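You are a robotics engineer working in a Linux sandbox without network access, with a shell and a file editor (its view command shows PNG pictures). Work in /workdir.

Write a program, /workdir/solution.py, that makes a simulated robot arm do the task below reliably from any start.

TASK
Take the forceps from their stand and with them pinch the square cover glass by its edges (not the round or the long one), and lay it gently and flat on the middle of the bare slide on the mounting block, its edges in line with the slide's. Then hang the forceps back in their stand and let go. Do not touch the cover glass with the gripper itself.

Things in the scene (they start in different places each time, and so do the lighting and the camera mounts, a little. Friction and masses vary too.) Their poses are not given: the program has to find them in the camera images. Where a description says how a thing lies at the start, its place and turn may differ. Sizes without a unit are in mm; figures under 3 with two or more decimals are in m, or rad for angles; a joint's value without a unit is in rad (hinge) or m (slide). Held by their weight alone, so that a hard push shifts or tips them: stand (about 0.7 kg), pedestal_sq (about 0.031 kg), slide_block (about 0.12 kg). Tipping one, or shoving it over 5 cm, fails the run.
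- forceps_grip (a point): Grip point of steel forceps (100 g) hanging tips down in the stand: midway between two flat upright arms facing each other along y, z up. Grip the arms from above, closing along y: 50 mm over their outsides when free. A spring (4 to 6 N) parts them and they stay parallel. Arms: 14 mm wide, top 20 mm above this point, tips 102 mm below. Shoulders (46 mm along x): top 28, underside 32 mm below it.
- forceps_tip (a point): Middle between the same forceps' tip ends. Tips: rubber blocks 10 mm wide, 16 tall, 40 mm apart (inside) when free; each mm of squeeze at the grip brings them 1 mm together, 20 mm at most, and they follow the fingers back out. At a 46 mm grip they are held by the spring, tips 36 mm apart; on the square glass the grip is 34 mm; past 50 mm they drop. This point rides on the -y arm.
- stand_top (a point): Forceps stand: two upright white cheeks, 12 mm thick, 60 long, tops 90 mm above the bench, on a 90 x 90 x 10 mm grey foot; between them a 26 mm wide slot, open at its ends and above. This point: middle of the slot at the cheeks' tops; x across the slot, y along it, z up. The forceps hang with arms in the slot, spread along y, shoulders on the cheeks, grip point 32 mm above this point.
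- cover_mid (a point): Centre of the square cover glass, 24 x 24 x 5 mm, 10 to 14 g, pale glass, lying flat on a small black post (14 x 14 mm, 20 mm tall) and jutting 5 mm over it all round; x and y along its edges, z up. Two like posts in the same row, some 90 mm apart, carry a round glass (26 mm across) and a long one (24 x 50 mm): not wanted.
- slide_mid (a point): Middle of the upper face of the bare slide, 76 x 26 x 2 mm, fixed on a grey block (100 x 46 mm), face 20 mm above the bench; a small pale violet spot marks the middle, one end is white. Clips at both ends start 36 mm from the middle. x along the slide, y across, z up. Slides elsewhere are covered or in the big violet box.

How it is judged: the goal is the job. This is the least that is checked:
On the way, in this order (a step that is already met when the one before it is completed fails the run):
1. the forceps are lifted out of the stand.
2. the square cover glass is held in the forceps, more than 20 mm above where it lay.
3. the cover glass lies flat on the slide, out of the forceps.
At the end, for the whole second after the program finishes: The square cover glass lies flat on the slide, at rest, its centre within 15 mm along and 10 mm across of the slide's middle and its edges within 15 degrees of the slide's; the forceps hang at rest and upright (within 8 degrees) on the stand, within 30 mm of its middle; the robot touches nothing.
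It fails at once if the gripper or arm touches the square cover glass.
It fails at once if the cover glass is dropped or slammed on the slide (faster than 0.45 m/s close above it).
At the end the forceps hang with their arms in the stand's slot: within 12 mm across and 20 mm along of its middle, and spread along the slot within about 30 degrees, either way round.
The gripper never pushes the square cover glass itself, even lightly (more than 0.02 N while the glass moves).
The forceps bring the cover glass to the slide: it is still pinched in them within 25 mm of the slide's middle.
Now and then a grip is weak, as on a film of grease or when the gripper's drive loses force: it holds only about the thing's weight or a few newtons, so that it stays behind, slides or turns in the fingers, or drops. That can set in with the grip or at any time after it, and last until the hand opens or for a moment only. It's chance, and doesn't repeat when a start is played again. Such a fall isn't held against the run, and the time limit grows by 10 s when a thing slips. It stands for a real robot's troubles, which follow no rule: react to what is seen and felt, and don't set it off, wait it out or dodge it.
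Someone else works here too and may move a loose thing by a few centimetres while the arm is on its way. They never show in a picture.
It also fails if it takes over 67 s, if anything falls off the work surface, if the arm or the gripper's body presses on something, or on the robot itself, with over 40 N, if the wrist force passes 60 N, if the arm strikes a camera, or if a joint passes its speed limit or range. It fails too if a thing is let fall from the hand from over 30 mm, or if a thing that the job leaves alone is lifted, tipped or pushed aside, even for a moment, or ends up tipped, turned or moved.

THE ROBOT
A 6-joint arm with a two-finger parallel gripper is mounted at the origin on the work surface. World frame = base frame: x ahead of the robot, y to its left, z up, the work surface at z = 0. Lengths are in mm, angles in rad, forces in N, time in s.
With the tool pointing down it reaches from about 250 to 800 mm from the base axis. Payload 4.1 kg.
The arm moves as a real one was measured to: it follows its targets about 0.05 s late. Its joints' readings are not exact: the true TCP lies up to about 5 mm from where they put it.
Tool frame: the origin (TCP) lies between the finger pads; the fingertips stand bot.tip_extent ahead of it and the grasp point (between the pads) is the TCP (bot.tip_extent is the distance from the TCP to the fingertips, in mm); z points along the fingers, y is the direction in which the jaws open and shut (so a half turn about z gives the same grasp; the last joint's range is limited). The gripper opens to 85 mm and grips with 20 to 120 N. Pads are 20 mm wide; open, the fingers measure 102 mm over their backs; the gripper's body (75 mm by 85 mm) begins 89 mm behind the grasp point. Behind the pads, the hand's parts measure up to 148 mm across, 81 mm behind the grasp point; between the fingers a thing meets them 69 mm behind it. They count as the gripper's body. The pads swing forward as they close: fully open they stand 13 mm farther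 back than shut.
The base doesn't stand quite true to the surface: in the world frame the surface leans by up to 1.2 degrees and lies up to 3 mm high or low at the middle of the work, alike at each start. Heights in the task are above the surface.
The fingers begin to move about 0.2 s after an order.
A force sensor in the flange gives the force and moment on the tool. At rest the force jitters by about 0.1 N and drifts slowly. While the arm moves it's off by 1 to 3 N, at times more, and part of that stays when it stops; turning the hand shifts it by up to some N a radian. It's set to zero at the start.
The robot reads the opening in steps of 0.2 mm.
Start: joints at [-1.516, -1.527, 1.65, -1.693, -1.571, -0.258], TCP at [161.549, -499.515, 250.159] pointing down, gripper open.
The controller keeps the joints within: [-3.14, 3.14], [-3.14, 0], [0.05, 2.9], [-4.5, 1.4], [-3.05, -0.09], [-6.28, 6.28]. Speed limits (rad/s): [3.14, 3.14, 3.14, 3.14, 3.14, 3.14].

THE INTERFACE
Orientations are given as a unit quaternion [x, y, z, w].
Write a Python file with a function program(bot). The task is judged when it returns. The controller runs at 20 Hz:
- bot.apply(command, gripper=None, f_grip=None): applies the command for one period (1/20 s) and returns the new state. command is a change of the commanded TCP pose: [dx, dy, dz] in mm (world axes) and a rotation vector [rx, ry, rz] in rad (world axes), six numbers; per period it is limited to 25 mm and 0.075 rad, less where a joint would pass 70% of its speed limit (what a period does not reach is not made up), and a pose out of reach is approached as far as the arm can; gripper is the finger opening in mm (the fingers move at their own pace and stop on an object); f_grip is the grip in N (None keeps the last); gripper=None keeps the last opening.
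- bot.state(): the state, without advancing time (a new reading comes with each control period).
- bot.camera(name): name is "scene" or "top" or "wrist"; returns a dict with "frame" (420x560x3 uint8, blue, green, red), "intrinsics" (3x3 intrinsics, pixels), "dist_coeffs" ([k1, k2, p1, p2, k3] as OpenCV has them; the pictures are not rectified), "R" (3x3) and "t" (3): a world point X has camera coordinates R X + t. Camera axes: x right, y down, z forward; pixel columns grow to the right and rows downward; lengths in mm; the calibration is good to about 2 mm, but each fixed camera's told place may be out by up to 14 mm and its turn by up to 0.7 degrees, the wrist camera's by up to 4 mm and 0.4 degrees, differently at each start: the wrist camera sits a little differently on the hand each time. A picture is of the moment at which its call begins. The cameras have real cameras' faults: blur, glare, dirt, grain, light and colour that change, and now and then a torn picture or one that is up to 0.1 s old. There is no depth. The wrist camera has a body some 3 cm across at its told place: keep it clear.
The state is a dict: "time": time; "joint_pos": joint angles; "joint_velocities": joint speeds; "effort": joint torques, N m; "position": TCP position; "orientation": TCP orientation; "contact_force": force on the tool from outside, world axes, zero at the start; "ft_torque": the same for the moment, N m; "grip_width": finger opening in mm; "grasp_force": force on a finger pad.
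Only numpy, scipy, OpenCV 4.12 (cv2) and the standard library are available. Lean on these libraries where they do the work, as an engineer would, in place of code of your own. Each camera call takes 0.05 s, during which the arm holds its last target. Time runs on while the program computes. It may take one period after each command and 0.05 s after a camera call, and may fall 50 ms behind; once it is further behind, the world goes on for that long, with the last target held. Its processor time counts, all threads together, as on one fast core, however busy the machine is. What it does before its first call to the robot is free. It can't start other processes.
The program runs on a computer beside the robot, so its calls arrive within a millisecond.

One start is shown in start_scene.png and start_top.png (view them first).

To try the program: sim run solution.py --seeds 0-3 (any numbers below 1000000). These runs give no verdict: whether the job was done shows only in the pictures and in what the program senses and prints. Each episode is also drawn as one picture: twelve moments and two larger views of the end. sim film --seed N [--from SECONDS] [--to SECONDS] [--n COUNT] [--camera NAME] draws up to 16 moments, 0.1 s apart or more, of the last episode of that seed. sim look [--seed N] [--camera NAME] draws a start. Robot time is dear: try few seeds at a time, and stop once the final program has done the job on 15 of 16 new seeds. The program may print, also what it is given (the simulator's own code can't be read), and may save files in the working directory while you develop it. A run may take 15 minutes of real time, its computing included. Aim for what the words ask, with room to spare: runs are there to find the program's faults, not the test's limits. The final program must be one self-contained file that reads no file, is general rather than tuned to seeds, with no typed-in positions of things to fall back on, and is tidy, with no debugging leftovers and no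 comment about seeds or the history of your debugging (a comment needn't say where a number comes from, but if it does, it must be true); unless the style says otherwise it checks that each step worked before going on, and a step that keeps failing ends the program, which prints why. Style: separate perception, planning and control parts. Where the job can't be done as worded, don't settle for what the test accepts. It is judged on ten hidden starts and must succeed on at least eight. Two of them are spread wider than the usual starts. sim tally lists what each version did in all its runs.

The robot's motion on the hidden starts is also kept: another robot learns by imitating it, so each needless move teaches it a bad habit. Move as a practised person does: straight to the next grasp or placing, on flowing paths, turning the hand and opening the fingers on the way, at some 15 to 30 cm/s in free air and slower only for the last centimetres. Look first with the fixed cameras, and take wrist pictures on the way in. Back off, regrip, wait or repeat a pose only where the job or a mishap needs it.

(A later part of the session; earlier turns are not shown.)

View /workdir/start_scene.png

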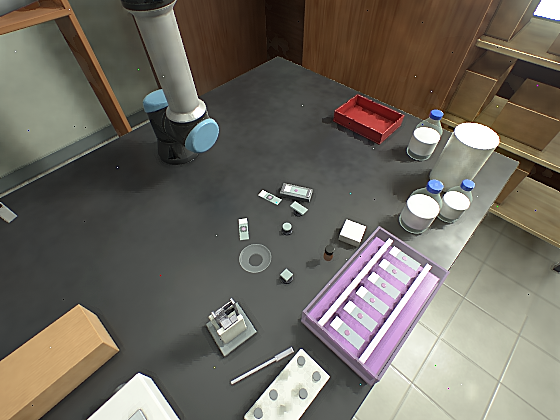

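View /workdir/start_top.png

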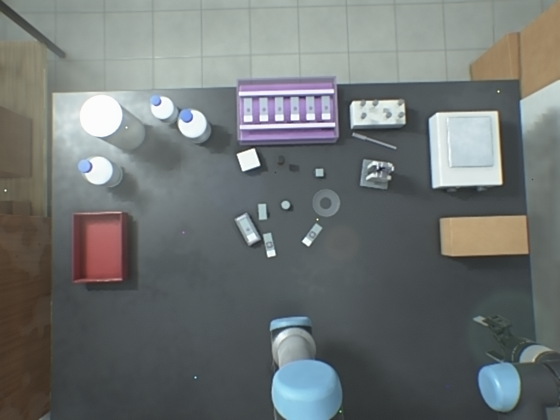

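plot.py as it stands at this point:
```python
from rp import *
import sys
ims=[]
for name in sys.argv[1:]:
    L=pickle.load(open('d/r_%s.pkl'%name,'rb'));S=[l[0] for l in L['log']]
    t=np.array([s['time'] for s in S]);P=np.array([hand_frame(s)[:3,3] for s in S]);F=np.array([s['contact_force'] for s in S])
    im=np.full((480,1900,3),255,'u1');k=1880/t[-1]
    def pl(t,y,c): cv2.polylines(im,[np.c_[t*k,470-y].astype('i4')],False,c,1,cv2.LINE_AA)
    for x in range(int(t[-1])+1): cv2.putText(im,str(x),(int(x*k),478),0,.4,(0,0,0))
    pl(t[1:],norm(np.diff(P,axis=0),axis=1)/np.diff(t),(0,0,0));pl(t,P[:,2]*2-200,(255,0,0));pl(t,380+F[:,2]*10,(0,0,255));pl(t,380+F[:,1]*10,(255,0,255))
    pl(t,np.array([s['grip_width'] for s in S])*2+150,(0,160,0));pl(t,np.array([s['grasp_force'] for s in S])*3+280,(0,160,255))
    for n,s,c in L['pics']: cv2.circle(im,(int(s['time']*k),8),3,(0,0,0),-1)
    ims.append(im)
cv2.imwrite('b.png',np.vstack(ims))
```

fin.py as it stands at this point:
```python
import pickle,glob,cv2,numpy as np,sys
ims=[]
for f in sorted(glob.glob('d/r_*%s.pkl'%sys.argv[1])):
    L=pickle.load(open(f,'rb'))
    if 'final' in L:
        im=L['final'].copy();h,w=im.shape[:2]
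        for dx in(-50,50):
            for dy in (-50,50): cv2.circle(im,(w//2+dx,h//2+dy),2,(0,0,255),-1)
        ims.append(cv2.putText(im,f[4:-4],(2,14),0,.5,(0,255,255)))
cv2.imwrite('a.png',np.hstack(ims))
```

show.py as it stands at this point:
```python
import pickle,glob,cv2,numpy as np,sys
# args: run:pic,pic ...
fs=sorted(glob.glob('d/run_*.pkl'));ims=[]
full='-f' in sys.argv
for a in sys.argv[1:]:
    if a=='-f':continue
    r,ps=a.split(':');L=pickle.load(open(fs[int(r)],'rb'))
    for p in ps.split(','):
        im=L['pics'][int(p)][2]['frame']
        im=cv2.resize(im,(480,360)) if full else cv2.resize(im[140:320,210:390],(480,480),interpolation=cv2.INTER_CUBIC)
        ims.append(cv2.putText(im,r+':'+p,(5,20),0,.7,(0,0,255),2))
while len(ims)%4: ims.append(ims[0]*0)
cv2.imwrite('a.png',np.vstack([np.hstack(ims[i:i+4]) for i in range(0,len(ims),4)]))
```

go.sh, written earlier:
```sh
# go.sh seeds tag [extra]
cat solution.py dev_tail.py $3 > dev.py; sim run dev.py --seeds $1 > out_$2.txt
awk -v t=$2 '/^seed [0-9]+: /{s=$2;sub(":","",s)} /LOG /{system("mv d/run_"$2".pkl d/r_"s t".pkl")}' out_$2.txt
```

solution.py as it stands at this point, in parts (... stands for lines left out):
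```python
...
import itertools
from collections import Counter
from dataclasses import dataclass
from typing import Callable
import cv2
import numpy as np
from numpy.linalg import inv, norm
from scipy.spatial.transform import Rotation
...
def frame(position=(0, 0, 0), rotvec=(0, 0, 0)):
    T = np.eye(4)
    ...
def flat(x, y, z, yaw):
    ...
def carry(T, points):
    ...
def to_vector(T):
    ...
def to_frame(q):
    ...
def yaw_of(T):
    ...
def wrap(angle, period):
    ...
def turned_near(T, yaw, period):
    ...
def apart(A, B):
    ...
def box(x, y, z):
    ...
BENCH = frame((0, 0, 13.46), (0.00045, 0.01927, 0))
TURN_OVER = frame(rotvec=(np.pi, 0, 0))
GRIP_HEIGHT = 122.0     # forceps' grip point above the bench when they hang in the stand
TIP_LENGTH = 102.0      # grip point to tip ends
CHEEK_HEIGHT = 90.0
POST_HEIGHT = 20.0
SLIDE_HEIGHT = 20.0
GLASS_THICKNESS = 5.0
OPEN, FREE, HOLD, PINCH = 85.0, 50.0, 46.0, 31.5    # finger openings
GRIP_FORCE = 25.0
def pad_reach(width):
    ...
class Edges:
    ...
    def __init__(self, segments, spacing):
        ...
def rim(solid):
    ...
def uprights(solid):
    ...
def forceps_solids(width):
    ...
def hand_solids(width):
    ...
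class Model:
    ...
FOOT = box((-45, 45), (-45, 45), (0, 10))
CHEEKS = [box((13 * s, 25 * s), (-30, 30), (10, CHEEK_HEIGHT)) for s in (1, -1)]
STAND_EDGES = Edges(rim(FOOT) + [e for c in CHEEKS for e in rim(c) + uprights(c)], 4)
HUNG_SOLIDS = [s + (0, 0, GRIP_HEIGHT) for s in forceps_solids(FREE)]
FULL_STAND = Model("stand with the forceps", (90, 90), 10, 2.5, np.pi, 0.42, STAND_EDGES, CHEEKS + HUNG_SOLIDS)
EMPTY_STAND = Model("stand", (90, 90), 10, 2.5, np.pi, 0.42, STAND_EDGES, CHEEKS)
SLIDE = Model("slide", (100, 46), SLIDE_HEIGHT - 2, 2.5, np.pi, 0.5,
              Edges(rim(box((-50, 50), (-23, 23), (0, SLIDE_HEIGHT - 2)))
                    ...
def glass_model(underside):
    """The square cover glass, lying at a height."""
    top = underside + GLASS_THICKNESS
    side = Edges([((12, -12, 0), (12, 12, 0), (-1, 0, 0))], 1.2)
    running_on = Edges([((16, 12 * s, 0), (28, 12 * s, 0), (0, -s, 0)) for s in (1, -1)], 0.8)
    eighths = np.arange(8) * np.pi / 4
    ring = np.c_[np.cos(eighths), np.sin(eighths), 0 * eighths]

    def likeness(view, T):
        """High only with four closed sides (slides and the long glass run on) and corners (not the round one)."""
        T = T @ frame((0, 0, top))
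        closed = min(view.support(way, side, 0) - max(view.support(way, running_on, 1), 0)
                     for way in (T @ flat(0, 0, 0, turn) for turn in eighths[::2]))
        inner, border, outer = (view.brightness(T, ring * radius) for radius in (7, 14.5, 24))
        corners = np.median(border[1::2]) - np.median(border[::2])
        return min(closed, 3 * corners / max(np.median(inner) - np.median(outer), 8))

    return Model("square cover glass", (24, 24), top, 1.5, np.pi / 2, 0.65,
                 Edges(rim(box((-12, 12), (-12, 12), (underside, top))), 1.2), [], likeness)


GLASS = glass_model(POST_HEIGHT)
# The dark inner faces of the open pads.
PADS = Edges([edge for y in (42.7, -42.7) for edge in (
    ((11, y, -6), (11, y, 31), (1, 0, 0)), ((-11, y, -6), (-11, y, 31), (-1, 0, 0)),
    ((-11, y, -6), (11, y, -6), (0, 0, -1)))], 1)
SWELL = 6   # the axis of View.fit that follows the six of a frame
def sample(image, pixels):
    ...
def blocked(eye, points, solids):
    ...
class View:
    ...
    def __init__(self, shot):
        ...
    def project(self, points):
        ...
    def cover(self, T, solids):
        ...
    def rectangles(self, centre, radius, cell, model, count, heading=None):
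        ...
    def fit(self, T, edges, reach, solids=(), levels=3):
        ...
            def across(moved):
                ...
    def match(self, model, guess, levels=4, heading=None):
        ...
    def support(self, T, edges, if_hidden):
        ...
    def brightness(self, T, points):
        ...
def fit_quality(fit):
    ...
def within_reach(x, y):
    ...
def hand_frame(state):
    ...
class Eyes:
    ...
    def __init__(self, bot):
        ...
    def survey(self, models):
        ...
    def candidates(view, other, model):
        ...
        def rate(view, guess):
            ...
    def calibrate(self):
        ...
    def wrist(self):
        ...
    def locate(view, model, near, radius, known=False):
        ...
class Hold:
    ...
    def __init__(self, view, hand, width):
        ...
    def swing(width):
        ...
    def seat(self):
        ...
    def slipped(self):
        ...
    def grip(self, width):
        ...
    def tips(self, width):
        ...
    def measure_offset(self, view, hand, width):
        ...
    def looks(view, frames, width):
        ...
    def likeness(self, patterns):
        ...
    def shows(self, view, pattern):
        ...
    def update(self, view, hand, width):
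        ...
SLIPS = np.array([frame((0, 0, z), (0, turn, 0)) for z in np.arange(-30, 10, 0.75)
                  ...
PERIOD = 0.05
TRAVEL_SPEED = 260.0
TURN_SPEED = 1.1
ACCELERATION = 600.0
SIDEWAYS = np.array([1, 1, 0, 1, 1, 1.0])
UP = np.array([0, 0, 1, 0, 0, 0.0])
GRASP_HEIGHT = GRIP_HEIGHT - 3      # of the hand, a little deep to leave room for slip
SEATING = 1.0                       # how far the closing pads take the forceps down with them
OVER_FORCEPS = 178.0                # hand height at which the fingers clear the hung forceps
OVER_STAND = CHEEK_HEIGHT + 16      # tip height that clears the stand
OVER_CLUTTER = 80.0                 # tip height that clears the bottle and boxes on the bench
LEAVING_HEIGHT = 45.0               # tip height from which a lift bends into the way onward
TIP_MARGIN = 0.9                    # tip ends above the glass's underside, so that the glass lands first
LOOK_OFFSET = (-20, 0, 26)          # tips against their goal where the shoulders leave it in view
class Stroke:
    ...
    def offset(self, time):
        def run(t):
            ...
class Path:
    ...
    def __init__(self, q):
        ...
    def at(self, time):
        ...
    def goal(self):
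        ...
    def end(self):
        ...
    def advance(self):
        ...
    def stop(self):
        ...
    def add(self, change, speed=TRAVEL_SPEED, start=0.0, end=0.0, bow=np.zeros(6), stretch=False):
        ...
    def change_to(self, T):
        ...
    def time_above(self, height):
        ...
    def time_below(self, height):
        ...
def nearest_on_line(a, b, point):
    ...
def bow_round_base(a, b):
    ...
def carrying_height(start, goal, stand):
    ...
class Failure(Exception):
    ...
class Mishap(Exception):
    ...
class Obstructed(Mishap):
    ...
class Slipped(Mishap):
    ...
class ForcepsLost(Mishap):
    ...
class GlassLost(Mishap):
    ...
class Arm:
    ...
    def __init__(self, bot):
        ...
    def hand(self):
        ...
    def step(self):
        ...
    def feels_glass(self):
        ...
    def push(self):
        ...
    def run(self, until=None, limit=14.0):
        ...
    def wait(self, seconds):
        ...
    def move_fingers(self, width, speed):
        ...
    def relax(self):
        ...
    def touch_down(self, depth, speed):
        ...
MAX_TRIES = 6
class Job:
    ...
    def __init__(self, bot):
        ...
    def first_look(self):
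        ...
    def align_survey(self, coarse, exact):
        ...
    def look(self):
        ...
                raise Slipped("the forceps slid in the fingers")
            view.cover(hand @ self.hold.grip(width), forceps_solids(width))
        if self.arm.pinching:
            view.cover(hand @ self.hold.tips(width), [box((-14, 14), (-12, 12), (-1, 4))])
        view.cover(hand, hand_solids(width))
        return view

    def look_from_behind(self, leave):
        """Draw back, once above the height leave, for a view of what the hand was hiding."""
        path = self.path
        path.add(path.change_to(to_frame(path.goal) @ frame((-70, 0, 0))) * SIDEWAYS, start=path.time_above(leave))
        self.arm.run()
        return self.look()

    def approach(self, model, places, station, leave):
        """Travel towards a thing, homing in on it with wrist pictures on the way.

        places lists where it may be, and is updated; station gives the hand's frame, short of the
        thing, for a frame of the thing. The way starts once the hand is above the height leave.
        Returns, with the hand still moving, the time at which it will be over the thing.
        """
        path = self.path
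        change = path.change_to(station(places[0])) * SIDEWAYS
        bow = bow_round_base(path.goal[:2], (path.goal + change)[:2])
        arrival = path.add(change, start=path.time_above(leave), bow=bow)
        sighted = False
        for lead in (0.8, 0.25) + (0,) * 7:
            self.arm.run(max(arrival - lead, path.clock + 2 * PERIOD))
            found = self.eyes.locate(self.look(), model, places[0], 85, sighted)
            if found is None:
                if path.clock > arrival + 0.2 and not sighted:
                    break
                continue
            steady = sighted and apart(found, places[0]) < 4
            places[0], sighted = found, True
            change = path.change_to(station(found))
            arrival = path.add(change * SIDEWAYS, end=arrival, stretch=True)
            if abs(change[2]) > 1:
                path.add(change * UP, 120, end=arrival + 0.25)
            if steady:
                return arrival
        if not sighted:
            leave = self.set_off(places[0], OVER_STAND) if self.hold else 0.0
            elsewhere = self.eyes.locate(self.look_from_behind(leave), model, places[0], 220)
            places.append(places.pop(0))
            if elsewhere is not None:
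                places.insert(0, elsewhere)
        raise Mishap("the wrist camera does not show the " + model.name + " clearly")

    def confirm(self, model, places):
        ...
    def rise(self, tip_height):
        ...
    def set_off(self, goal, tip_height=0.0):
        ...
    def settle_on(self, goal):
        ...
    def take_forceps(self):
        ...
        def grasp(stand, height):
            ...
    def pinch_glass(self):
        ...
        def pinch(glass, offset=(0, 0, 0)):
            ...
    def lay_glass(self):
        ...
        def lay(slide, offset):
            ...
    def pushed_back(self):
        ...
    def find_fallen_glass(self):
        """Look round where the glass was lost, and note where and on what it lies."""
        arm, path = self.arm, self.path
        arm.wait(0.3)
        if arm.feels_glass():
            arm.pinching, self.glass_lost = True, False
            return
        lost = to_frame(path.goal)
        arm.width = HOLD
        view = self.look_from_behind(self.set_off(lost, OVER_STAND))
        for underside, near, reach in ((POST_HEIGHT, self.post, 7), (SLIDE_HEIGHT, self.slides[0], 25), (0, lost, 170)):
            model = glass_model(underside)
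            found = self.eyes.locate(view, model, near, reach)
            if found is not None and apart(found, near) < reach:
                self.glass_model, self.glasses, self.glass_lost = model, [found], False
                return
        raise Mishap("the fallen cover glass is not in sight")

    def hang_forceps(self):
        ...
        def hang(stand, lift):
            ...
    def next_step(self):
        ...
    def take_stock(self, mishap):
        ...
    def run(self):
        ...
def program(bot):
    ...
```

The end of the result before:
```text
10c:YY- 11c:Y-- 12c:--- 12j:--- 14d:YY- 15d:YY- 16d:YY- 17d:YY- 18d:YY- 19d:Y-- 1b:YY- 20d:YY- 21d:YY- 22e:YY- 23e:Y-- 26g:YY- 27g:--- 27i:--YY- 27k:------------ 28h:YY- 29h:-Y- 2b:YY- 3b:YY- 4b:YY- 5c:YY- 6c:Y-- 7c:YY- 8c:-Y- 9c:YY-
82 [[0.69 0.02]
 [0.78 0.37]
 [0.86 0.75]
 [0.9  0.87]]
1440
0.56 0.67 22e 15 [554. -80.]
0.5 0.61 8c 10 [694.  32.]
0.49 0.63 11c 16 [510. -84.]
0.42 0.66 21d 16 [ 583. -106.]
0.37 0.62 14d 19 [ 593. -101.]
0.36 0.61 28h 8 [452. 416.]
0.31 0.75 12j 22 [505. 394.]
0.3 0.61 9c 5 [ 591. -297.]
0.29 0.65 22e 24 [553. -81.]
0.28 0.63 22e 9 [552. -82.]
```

```bash
cd /workdir; sed -i 's/np.pi \/ 2, 0.65,/np.pi \/ 2, 0.72,/' solution.py; sh go.sh 27 m fD.py; sh go.sh 12,29,0 n inspect_tail.py; for t in m n; do grep -E '^seed [0-9]+:|peaks|square|survey| s, [a-z_]+:|Stopped|Done|Error|File' out_$t.txt; done; sim tally | tail -3;  python3 plot.py 12n 0n; python3 fin.py n; python3 -c "
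import cv2,numpy as np
a,b=cv2.imread('a.png'),cv2.imread('b.png');cv2.imwrite('b.png',np.vstack([b,cv2.copyMakeBorder(a,0,0,0,1900-a.shape[1],0)]))"
```

View /workdir/b.png

```text
seed 27: ran (18.7 s, 0.55 s of it while the program computed)
  peaks (forces smoothed over 0.04 s; joint_speed as a share of its limit): {'wrist_N': 4.92, 'joint_speed': 0.2}; upsets: ['slide_block was moved 32 mm at 5.8 s']
    0.20 #4 survey [1, 1, 1] [579.0 -12.0 0.0 0.0] 0.00 0.00
    5.45 #10 locate square cover g [573.1 -11.5 0.0 0.0] -0.65 1.00
    6.05 #11 locate square cover g [586.4 -81.5 0.0 11.2] -0.70 1.00
    6.35 #12 locate square cover g [573.5 -11.1 0.0 0.0] -0.60 1.00
    6.50 #13 locate square cover g [573.1 -11.4 0.0 0.0] -0.60 1.00
    6.65 #14 locate square cover g [573.1 -11.4 0.0 0.0] -0.60 1.00
    6.80 #15 locate square cover g [573.1 -11.4 0.0 0.0] -0.60 1.00
    7.55 #16 locate square cover g [586.9 -82.2 0.0 11.2] -0.71 1.00
    7.5 s, pinch_glass: the wrist camera does not show the square cover glass clearly
    7.75 #17 locate square cover g [612.0 -77.2 0.0 11.2] -0.71 1.00
    8.15 #18 locate square cover g [572.9 -11.2 0.0 0.0] -0.60 1.00
    8.45 #19 locate square cover g [573.3 -11.4 0.0 0.0] -0.60 1.00
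    8.60 #20 locate square cover g [573.3 -11.4 0.0 0.0] -0.59 1.00
    8.75 #21 locate square cover g [573.3 -11.4 0.0 0.0] -0.59 1.00
    9.50 #22 locate square cover g [587.0 -82.2 0.0 11.2] -0.71 1.00
    9.5 s, pinch_glass: the wrist camera does not show the square cover glass clearly
    9.65 #23 locate square cover g [612.0 -77.3 0.0 11.2] -0.71 1.00
    10.05 #24 locate square cover g [573.0 -11.3 0.0 0.0] -0.61 1.00
    10.35 #25 locate square cover g [573.3 -11.4 0.0 0.0] -0.60 1.00
    10.50 #26 locate square cover g [573.3 -11.4 0.0 0.0] -0.59 1.00
    10.65 #27 locate square cover g [573.3 -11.4 0.0 0.0] -0.59 1.00
    11.40 #28 locate square cover g [586.9 -82.2 0.0 11.2] -0.71 1.00
    11.4 s, pinch_glass: the wrist camera does not show the square cover glass clearly
    11.60 #29 locate square cover g [612.0 -77.3 0.0 11.2] -0.71 1.00
    12.00 #30 locate square cover g [573.0 -11.3 0.0 0.0] -0.61 1.00
    12.30 #31 locate square cover g [573.3 -11.4 0.0 0.0] -0.60 1.00
    12.45 #32 locate square cover g [573.3 -11.4 0.0 0.0] -0.59 1.00
    12.60 #33 locate square cover g [573.3 -11.4 0.0 0.0] -0.59 1.00
    13.35 #34 locate square cover g [587.0 -82.2 0.0 11.2] -0.71 1.00
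    13.3 s, pinch_glass: the wrist camera does not show the square cover glass clearly
    13.55 #35 locate square cover g [612.0 -77.3 0.0 11.2] -0.71 1.00
    13.95 #36 locate square cover g [573.1 -11.3 0.0 0.0] -0.61 1.00
    14.25 #37 locate square cover g [573.3 -11.4 0.0 0.0] -0.60 1.00
    14.40 #38 locate square cover g [573.3 -11.4 0.0 0.0] -0.59 1.00
    14.55 #39 locate square cover g [573.3 -11.4 0.0 0.0] -0.59 1.00
    15.30 #40 locate square cover g [586.9 -82.2 0.0 11.2] -0.71 1.00
    15.3 s, pinch_glass: the wrist camera does not show the square cover glass clearly
    15.51 #41 locate square cover g [612.1 -77.3 0.0 11.2] -0.71 1.00
    15.91 #42 locate square cover g [573.3 -11.4 0.0 0.0] -0.61 1.00
    16.21 #43 locate square cover g [573.3 -11.4 0.0 0.0] -0.60 1.00
    16.36 #44 locate square cover g [573.3 -11.4 0.0 0.0] -0.59 1.00
    16.51 #45 locate square cover g [573.3 -11.4 0.0 0.0] -0.59 1.00
    17.26 #46 locate square cover g [587.0 -82.2 0.0 11.2] -0.71 1.00
    17.3 s, pinch_glass: the wrist camera does not show the square cover glass clearly
    Stopped: pinch_glass keeps failing: the wrist camera does not show the square cover glass clearly
seed 12: ran (21.45 s, 0.25 s of it while the program computed)
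  peaks (forces smoothed over 0.04 s; joint_speed as a share of its limit): {'wrist_N': 4.94, 'joint_speed': 0.32}
    0.20 #4 survey [1, 1, 1] [476.9 115.9 0.0 36.0] 0.00 0.00
    5.50 #10 locate square cover g [479.2 104.3 0.0 34.8] -0.92 1.00
    6.10 #11 locate square cover g [405.5 64.9 0.0 39.2] -0.87 0.81
    6.40 #12 locate square cover g [479.2 105.8 0.0 33.8] 0.93 1.00
    6.70 #13 locate square cover g [479.2 106.2 0.0 33.8] 0.94 1.00
    6.95 #14 locate square cover g [479.0 105.6 0.0 33.8] 0.94 1.00
    Done: the cover glass is on the slide and the forceps are back in the stand.
seed 29: ran (19.84 s, 0.24 s of it while the program computed)
  peaks (forces smoothed over 0.04 s; joint_speed as a share of its limit): {'wrist_N': 8.2, 'joint_speed': 0.28}
    0.20 #4 survey [1, 1, 2] [554.4 71.8 0.0 0.0] 0.00 0.00
    5.79 #10 locate square cover g [577.7 12.4 0.0 27.0] -0.70 0.23
    6.39 #11 locate square cover g [558.6 70.1 0.0 1.9] 0.88 1.00
    6.69 #12 locate square cover g [558.5 69.9 0.0 1.6] 0.92 1.00
    6.94 #13 locate square cover g [558.4 69.7 0.0 1.6] 0.93 1.00
    Done: the cover glass is on the slide and the forceps are back in the stand.
seed 0: ran (21.27 s, 0.27 s of it while the program computed)
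  peaks (forces smoothed over 0.04 s; joint_speed as a share of its limit): {'wrist_N': 6.56, 'joint_speed': 0.49}
    0.20 #4 survey [1, 1, 1] [603.8 -56.6 0.0 -3.4] 0.00 0.00
    7.27 #10 locate square cover g [662.0 -102.0 0.0 22.5] -0.43 0.56
    7.87 #11 locate square cover g [597.5 -61.3 0.0 -5.4] 0.87 1.00
    8.17 #12 locate square cover g [597.1 -61.0 0.0 -4.4] 0.94 1.00
    8.42 #13 locate square cover g [597.2 -61.5 0.0 -4.4] 0.94 1.00
    Done: the cover glass is on the slide and the forceps are back in the stand.
version 18, dev.py: 1 runs, on seeds 27; peak wrist force 5 N, highest fall 0 mm, largest shift of a thing to be left alone 0 mm
version 19, dev.py: 3 runs, on seeds 0,12,29; peak wrist force 8 N, highest fall 1 mm, largest shift of a thing to be left alone 0 mm
The program as it stands hasn't run.
```

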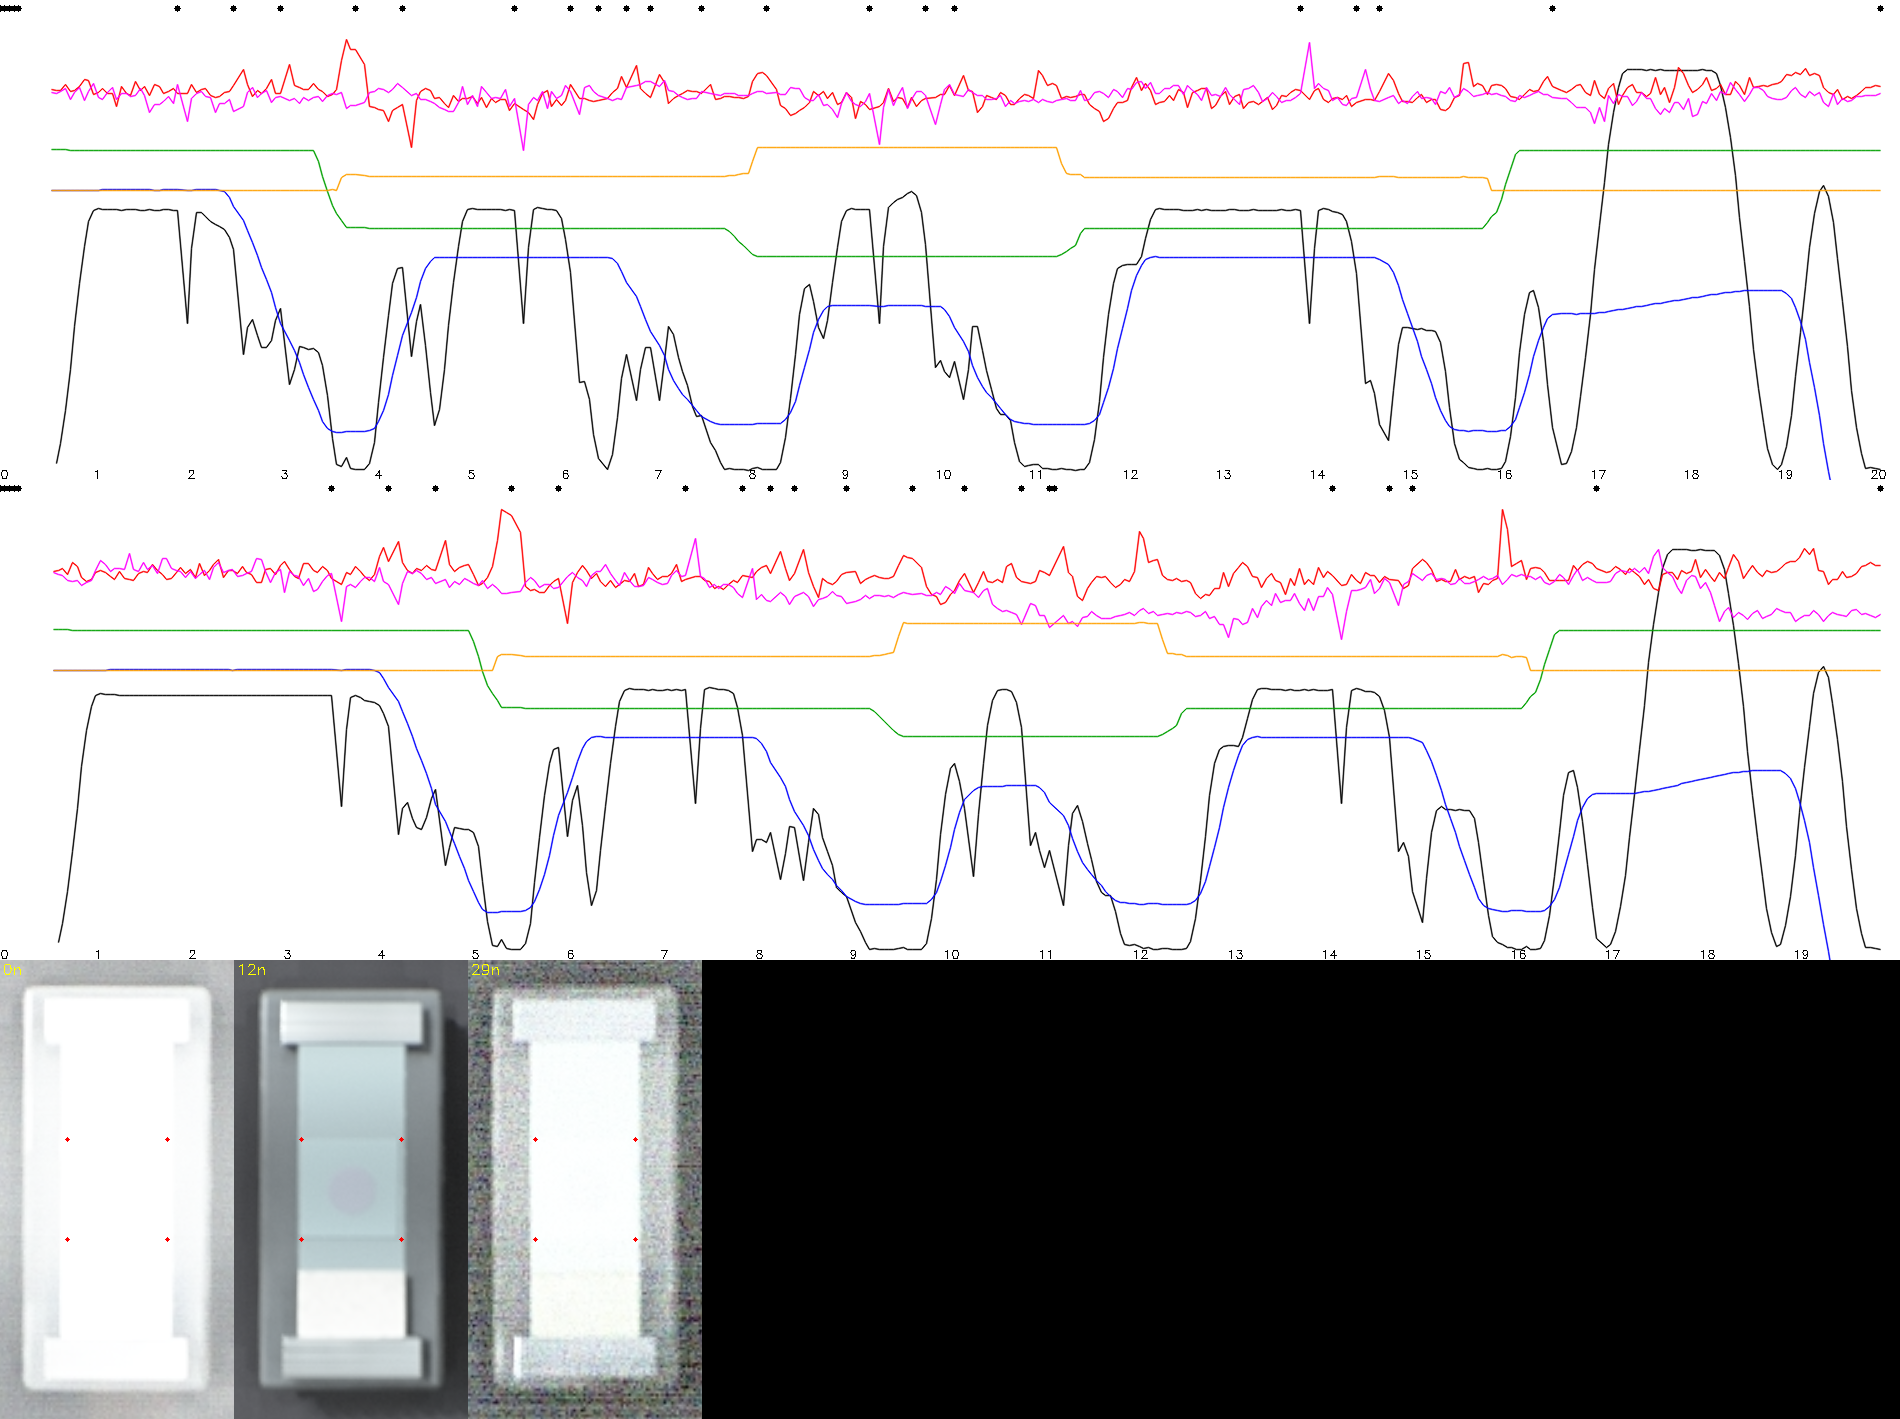

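```bash
cd /workdir; python3 - <<'E'
s=open('solution.py').read()
def rep(a,b):
    global s
    assert a in s,a
    s=s.replace(a,b,1)
rep("def look_from_behind(self, leave):","def look_from_behind(self, distance, leave):")
rep('''        path.add(path.change_to(to_frame(path.goal) @ frame((-70, 0, 0))) * SIDEWAYS, start=path.time_above(leave))
''','''        distance = np.clip(norm(path.goal[:2]) - 280, 0, distance)
        behind = to_frame(path.goal) @ frame((-distance, 0, 0))
        path.add(path.change_to(behind) * SIDEWAYS, start=path.time_above(leave))
''')
rep("self.look_from_behind(leave)","self.look_from_behind(150, leave)")
rep("self.look_from_behind(self.set_off","self.look_from_behind(70, self.set_off")
open('solution.py','w').write(s)
E
sh go.sh 27 o fD.py; grep -E '^seed [0-9]+:|peaks|square| s, [a-z_]+:|Stopped|Done|Error|File' out_o.txt; sim tally | tail -2; awk 'length>120' solution.py
```

```text
seed 27: ran (18.08 s, 0.23 s of it while the program computed)
  peaks (forces smoothed over 0.04 s; joint_speed as a share of its limit): {'wrist_N': 5.03, 'joint_speed': 0.31}; upsets: ['slide_block was moved 32 mm at 5.7 s']
    5.43 #10 locate square cover g [573.3 -11.5 0.0 45.0] -0.67 1.00
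    6.03 #11 locate square cover g [586.3 -81.5 0.0 11.2] -0.70 1.00
    6.33 #12 locate square cover g [573.2 -11.5 0.0 0.0] -0.60 1.00
    6.48 #13 locate square cover g [573.1 -11.4 0.0 0.0] -0.60 1.00
    6.63 #14 locate square cover g [573.1 -11.4 0.0 0.0] -0.59 1.00
    6.78 #15 locate square cover g [573.1 -11.4 0.0 0.0] -0.59 1.00
    7.83 #16 locate square cover g [456.8 -14.2 0.0 3.7] 0.94 1.00
    7.8 s, pinch_glass: the wrist camera does not show the square cover glass clearly
    7.98 #17 locate square cover g [456.9 -14.2 0.0 4.7] 0.94 1.00
    8.18 #18 locate square cover g [456.8 -14.0 0.0 3.4] 0.94 1.00
    8.53 #19 locate square cover g [456.7 -13.7 0.0 4.7] 0.96 1.00
    Done: the cover glass is on the slide and the forceps are back in the stand.
version 20, dev.py: 1 runs, on seeds 27; peak wrist force 5 N, highest fall 1 mm, largest shift of a thing to be left alone 0 mm
The program as it stands hasn't run.
```

```bash
cd /workdir; sim run solution.py --seeds 400-407 | grep -v -e drawn -e printed:; sim run solution.py --seeds 408-415 | grep -v -e drawn -e printed:; sim tally | tail -1; python3 - <<'E'
import cv2,glob,numpy as np
ims=[]
for s in range(400,416):
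    im=cv2.imread(glob.glob('pics/film_*_%d.png'%s)[0])[675:]
    ims.append(cv2.putText(np.hstack([cv2.resize(im[120:300,230:400],(170,270)),cv2.resize(im[110:300,790:1010],(310,270),interpolation=cv2.INTER_CUBIC)]),str(s),(4,16),0,.6,(0,255,255),2))
cv2.imwrite('a.png',np.vstack([np.hstack(ims[i:i+4]) for i in range(0,16,4)]))
E
```

View /workdir/a.png

```text
seed 400: ran (17.15 s, 0.25 s of it while the program computed)
  peaks (forces smoothed over 0.04 s; joint_speed as a share of its limit): {'wrist_N': 6.18, 'joint_speed': 0.2}
    Done: the cover glass is on the slide and the forceps are back in the stand.
seed 401: ran (16.27 s, 0.28 s of it while the program computed)
  peaks (forces smoothed over 0.04 s; joint_speed as a share of its limit): {'wrist_N': 6.84, 'joint_speed': 0.44}; upsets: ['slide_block was moved 19 mm at 6.8 s']
    Done: the cover glass is on the slide and the forceps are back in the stand.
seed 402: ran (16.84 s, 0.29 s of it while the program computed)
  peaks (forces smoothed over 0.04 s; joint_speed as a share of its limit): {'wrist_N': 5.03, 'joint_speed': 0.18}; upsets: ['slide_block was moved 20 mm at 8.1 s']
    Done: the cover glass is on the slide and the forceps are back in the stand.
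seed 403: ran (16.27 s, 0.38 s of it while the program computed)
  peaks (forces smoothed over 0.04 s; joint_speed as a share of its limit): {'wrist_N': 5.02, 'joint_speed': 0.44}; upsets: ['slide_block was moved 28 mm at 8.1 s']
    Done: the cover glass is on the slide and the forceps are back in the stand.
seed 404: ran (19.41 s, 0.31 s of it while the program computed)
  peaks (forces smoothed over 0.04 s; joint_speed as a share of its limit): {'wrist_N': 6.04, 'joint_speed': 0.26}; upsets: ['slide_block was moved 27 mm at 10.5 s']
    Done: the cover glass is on the slide and the forceps are back in the stand.
seed 405: ran (15.96 s, 0.26 s of it while the program computed)
  peaks (forces smoothed over 0.04 s; joint_speed as a share of its limit): {'wrist_N': 4.96, 'joint_speed': 0.34}
    Done: the cover glass is on the slide and the forceps are back in the stand.
seed 406: ran (18.37 s, 0.38 s of it while the program computed)
  peaks (forces smoothed over 0.04 s; joint_speed as a share of its limit): {'wrist_N': 7.24, 'joint_speed': 0.27}
    Done: the cover glass is on the slide and the forceps are back in the stand.
seed 407: ran (19.9 s, 0.3 s of it while the program computed)
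  peaks (forces smoothed over 0.04 s; joint_speed as a share of its limit): {'wrist_N': 5.28, 'joint_speed': 0.25}
    Done: the cover glass is on the slide and the forceps are back in the stand.
8 run
seed 408: ran (18.58 s, 0.28 s of it while the program computed)
  peaks (forces smoothed over 0.04 s; joint_speed as a share of its limit): {'wrist_N': 5.04, 'joint_speed': 0.3}; upsets: ['slide_block was moved 26 mm at 9.7 s']
    Done: the cover glass is on the slide and the forceps are back in the stand.
seed 409: ran (19.33 s, 0.33 s of it while the program computed)
  peaks (forces smoothed over 0.04 s; joint_speed as a share of its limit): {'wrist_N': 7.12, 'joint_speed': 0.29}
    Done: the cover glass is on the slide and the forceps are back in the stand.
seed 410: ran (18.0 s, 0.35 s of it while the program computed)
  peaks (forces smoothed over 0.04 s; joint_speed as a share of its limit): {'wrist_N': 6.79, 'joint_speed': 0.27}
    Done: the cover glass is on the slide and the forceps are back in the stand.
seed 411: ran (25.37 s, 0.38 s of it while the program computed)
  peaks (forces smoothed over 0.04 s; joint_speed as a share of its limit): {'wrist_N': 5.3, 'joint_speed': 0.4}; upsets: ['slide_block was moved 29 mm at 16.2 s']
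    5.7 s, pinch_glass: the forceps slid in the fingers
    6.7 s, hang_forceps: the forceps slid in the fingers
    Done: the cover glass is on the slide and the forceps are back in the stand.
seed 412: ran (18.79 s, 0.24 s of it while the program computed)
  peaks (forces smoothed over 0.04 s; joint_speed as a share of its limit): {'wrist_N': 5.01, 'joint_speed': 0.25}
    Done: the cover glass is on the slide and the forceps are back in the stand.
seed 413: ran (17.52 s, 0.27 s of it while the program computed)
  peaks (forces smoothed over 0.04 s; joint_speed as a share of its limit): {'wrist_N': 6.86, 'joint_speed': 0.24}; upsets: ['slide_block was moved 29 mm at 9.5 s']
    Done: the cover glass is on the slide and the forceps are back in the stand.
seed 414: ran (17.7 s, 0.25 s of it while the program computed)
  peaks (forces smoothed over 0.04 s; joint_speed as a share of its limit): {'wrist_N': 7.43, 'joint_speed': 0.25}
    Done: the cover glass is on the slide and the forceps are back in the stand.
seed 415: ran (19.12 s, 0.28 s of it while the program computed)
  peaks (forces smoothed over 0.04 s; joint_speed as a share of its limit): {'wrist_N': 6.06, 'joint_speed': 0.41}
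    Done: the cover glass is on the slide and the forceps are back in the stand.
8 run
version 21, solution.py as it stands: 16 runs, on seeds 400-415; peak wrist force 7 N, highest fall 1 mm, largest shift of a thing to be left alone 0 mm
```

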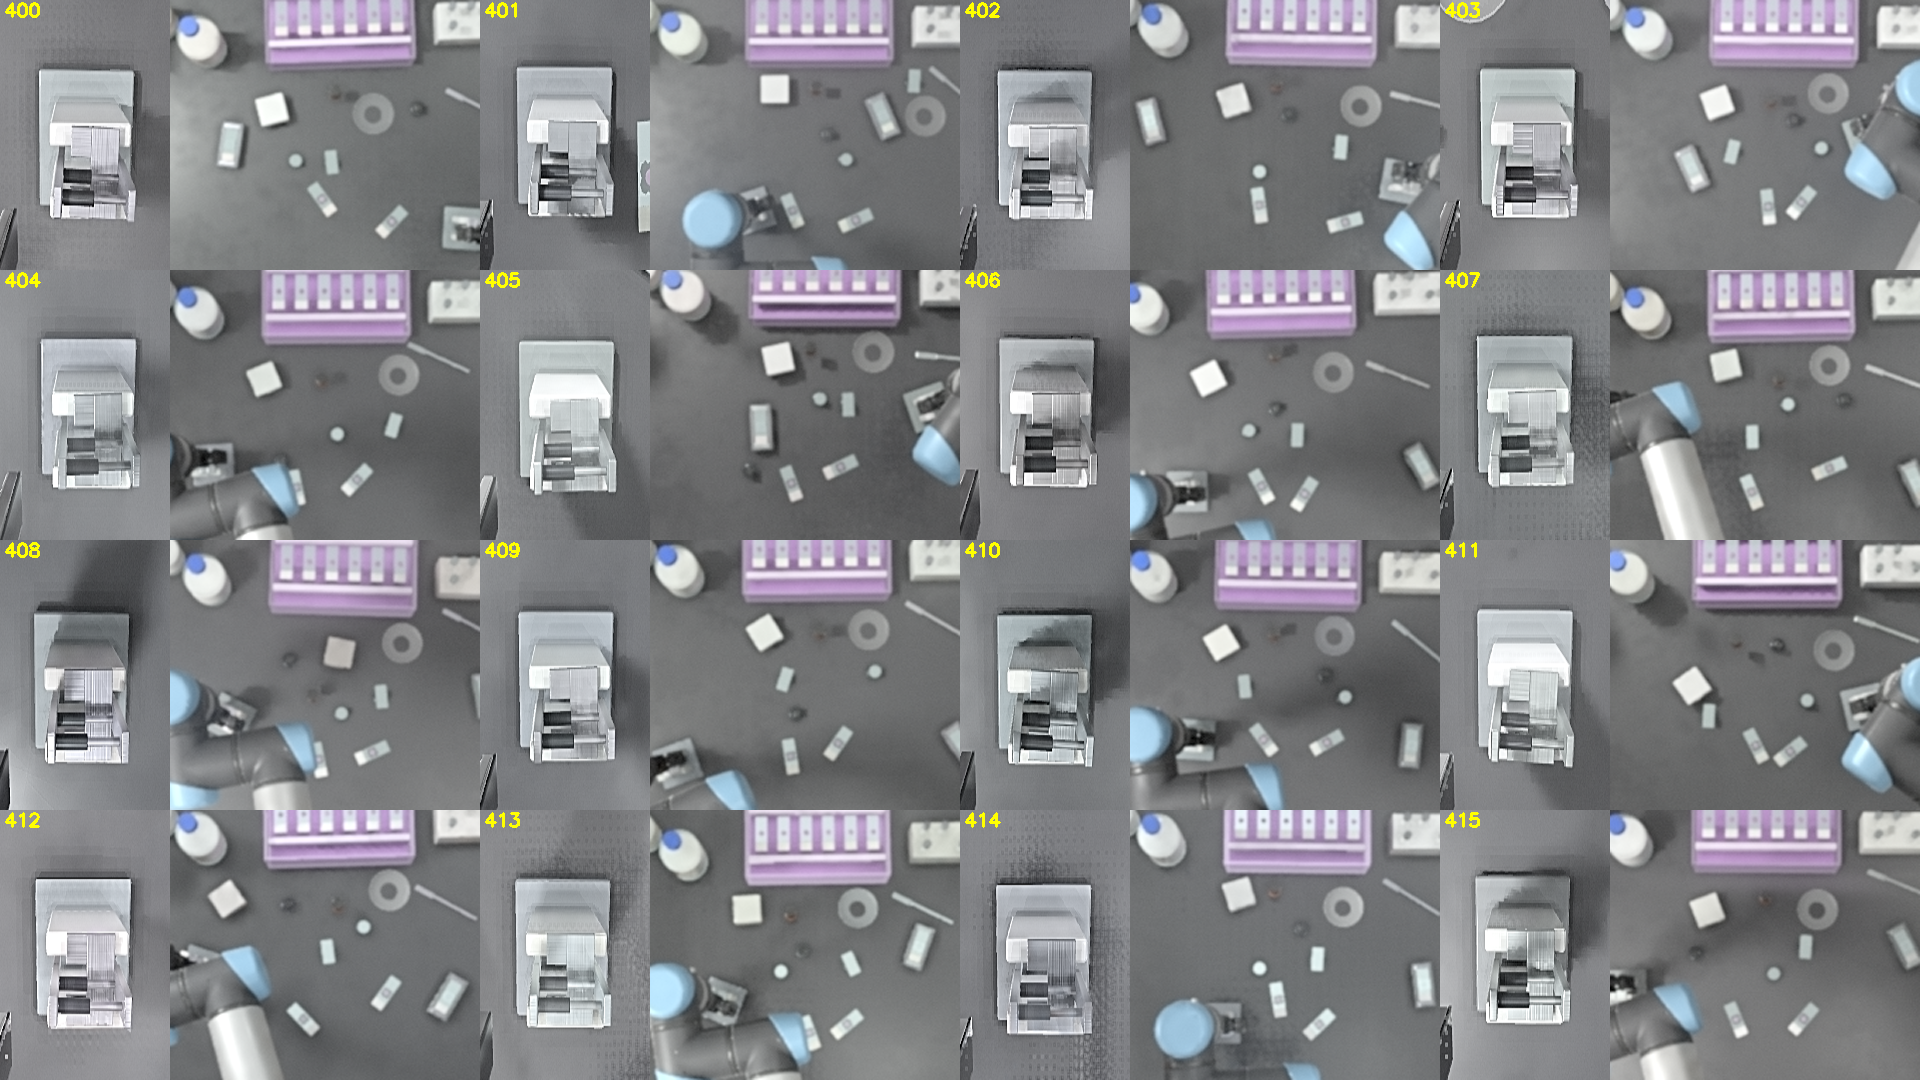

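```bash
cd /workdir; sh go.sh 411 p; grep -E 'peaks|slip|slid in|touch' out_p.txt | head -14; python3 show.py 411p:8,9,10,11,12,13,14,15
```

View /workdir/a.png

```text
  peaks (forces smoothed over 0.04 s; joint_speed as a share of its limit): {'wrist_N': 5.39, 'joint_speed': 0.4}; upsets: ['slide_block was moved 29 mm at 16.2 s']
    4.35 #9 slip 0.00 x-1.0 [0.0 0.0 0.0 0.0] 0.84 0.84
    5.00 #10 slip 0.00 x-1.1 [0.0 0.0 0.0 0.0] 0.88 0.88
    5.60 #11 slip -0.03 x-1.1 [0.0 0.0 -2.2 0.0] 0.27 0.27
    5.6 s, pinch_glass: the forceps slid in the fingers
    6.05 #12 slip -0.03 x-1.1 [0.0 0.0 -2.2 0.0] 0.49 0.49
    6.65 #13 slip 0.00 x-1.1 [-0.1 0.0 -0.0 0.0] 0.44 0.44
    6.7 s, hang_forceps: the forceps slid in the fingers
    6.80 #14 slip 0.00 x-1.1 [-0.1 0.0 -0.0 0.0] 0.86 0.86
    6.95 #15 slip 0.00 x-1.1 [-0.1 0.0 -0.0 0.0] 0.87 0.87
    7.20 #16 slip 0.00 x-1.1 [-0.1 0.0 -0.0 0.0] 0.88 0.88
    8.35 #16 touch True [521.3 -221.3 119.5 12.8] 0.00 0.00
    11.15 #21 slip 0.00 x-0.1 [0.0 0.0 0.0 0.0] 0.83 0.83
    11.90 #22 slip 0.00 x-0.4 [0.0 0.0 0.0 0.0] 0.85 0.85
```

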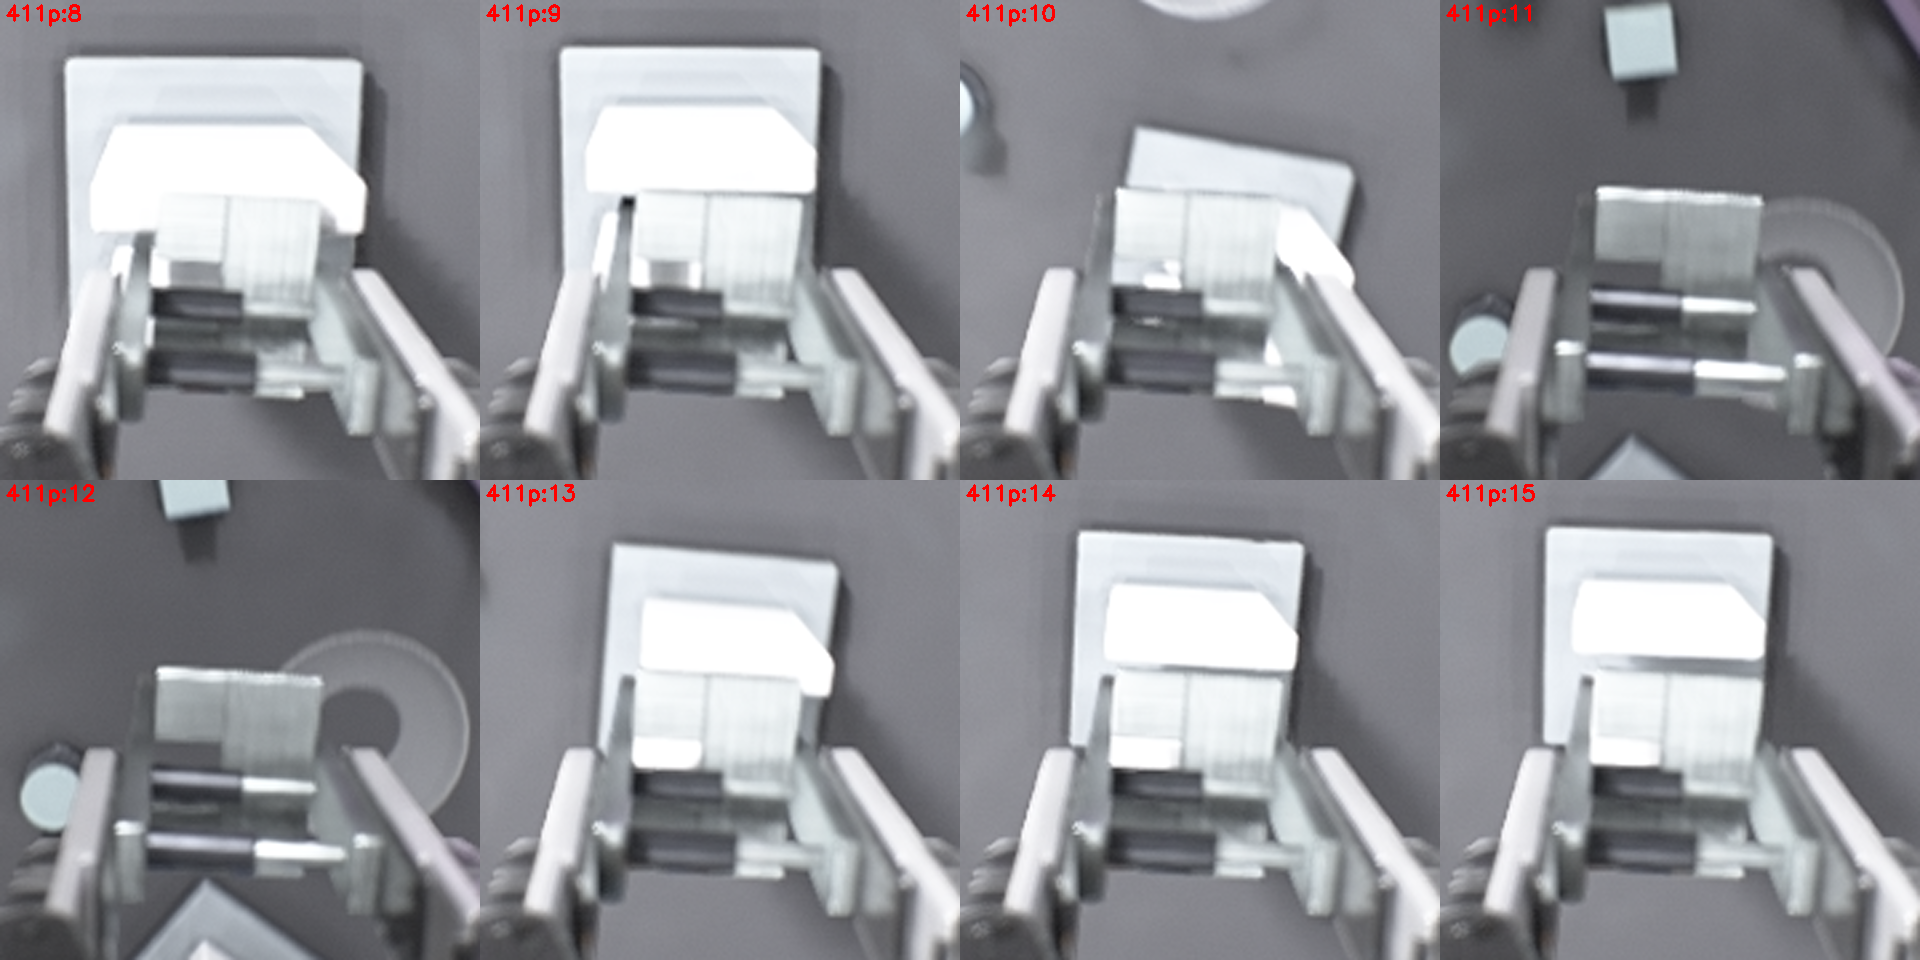

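```bash
cd /workdir && sim tally | tail -30; ls -l --time-style=full-iso solution.py; python3 -m py_compile solution.py && echo compiled; grep -nEi 'seed|debug|open\(|imwrite|np\.save|TODO' solution.py; grep -n -B3 -A2 '^BENCH' solution.py; grep -n '^import\|^from' solution.py
```

```text
versions 1-10: 74 runs
version 11, dev.py: 2 runs, on seeds 26-27; peak wrist force 7 N, highest fall 1 mm, largest shift of a thing to be left alone 227 mm
version 12, dev.py: 2 runs, on seeds 28-29; peak wrist force 14 N, highest fall 1 mm, largest shift of a thing to be left alone 0 mm
version 13, solution.py: 8 runs, on seeds 200-207; peak wrist force 7 N, highest fall 1 mm, largest shift of a thing to be left alone 0 mm
version 14, solution.py: 16 runs, on seeds 300-315; peak wrist force 6 N, highest fall 1 mm, largest shift of a thing to be left alone 0 mm
version 15, dev.py: 2 runs, on seeds 12,27; peak wrist force 5 N, highest fall 1 mm, largest shift of a thing to be left alone 0 mm
version 16, dev.py: 1 runs, on seeds 27; peak wrist force 5 N, highest fall 0 mm, largest shift of a thing to be left alone 0 mm
version 17, dev.py: 1 runs, on seeds 24; peak wrist force 6 N, highest fall 73 mm, largest shift of a thing to be left alone 0 mm
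version 18, dev.py: 1 runs, on seeds 27; peak wrist force 5 N, highest fall 0 mm, largest shift of a thing to be left alone 0 mm
version 19, dev.py: 3 runs, on seeds 0,12,29; peak wrist force 8 N, highest fall 1 mm, largest shift of a thing to be left alone 0 mm
version 20, dev.py: 1 runs, on seeds 27; peak wrist force 5 N, highest fall 1 mm, largest shift of a thing to be left alone 0 mm
version 21, solution.py as it stands: 16 runs, on seeds 400-415; peak wrist force 7 N, highest fall 1 mm, largest shift of a thing to be left alone 0 mm
version 22, dev.py: 1 runs, on seeds 411; peak wrist force 5 N, highest fall 1 mm, largest shift of a thing to be left alone 0 mm
-rw-r--r-- 1 agent agent 45639 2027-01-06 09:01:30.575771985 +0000 solution.py
compiled
66-
67-# The lean of the work surface against the robot's base, which is the same at each start:
68-# a plane fitted to fingertip touches across the bench.
69:BENCH = frame((0, 0, 13.46), (0.00045, 0.01927, 0))
70-TURN_OVER = frame(rotvec=(np.pi, 0, 0))
71-
6:import itertools
7:from collections import Counter
8:from dataclasses import dataclass
9:from typing import Callable
11:import cv2
12:import numpy as np
13:from numpy.linalg import inv, norm
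14:from scipy.spatial.transform import Rotation
```

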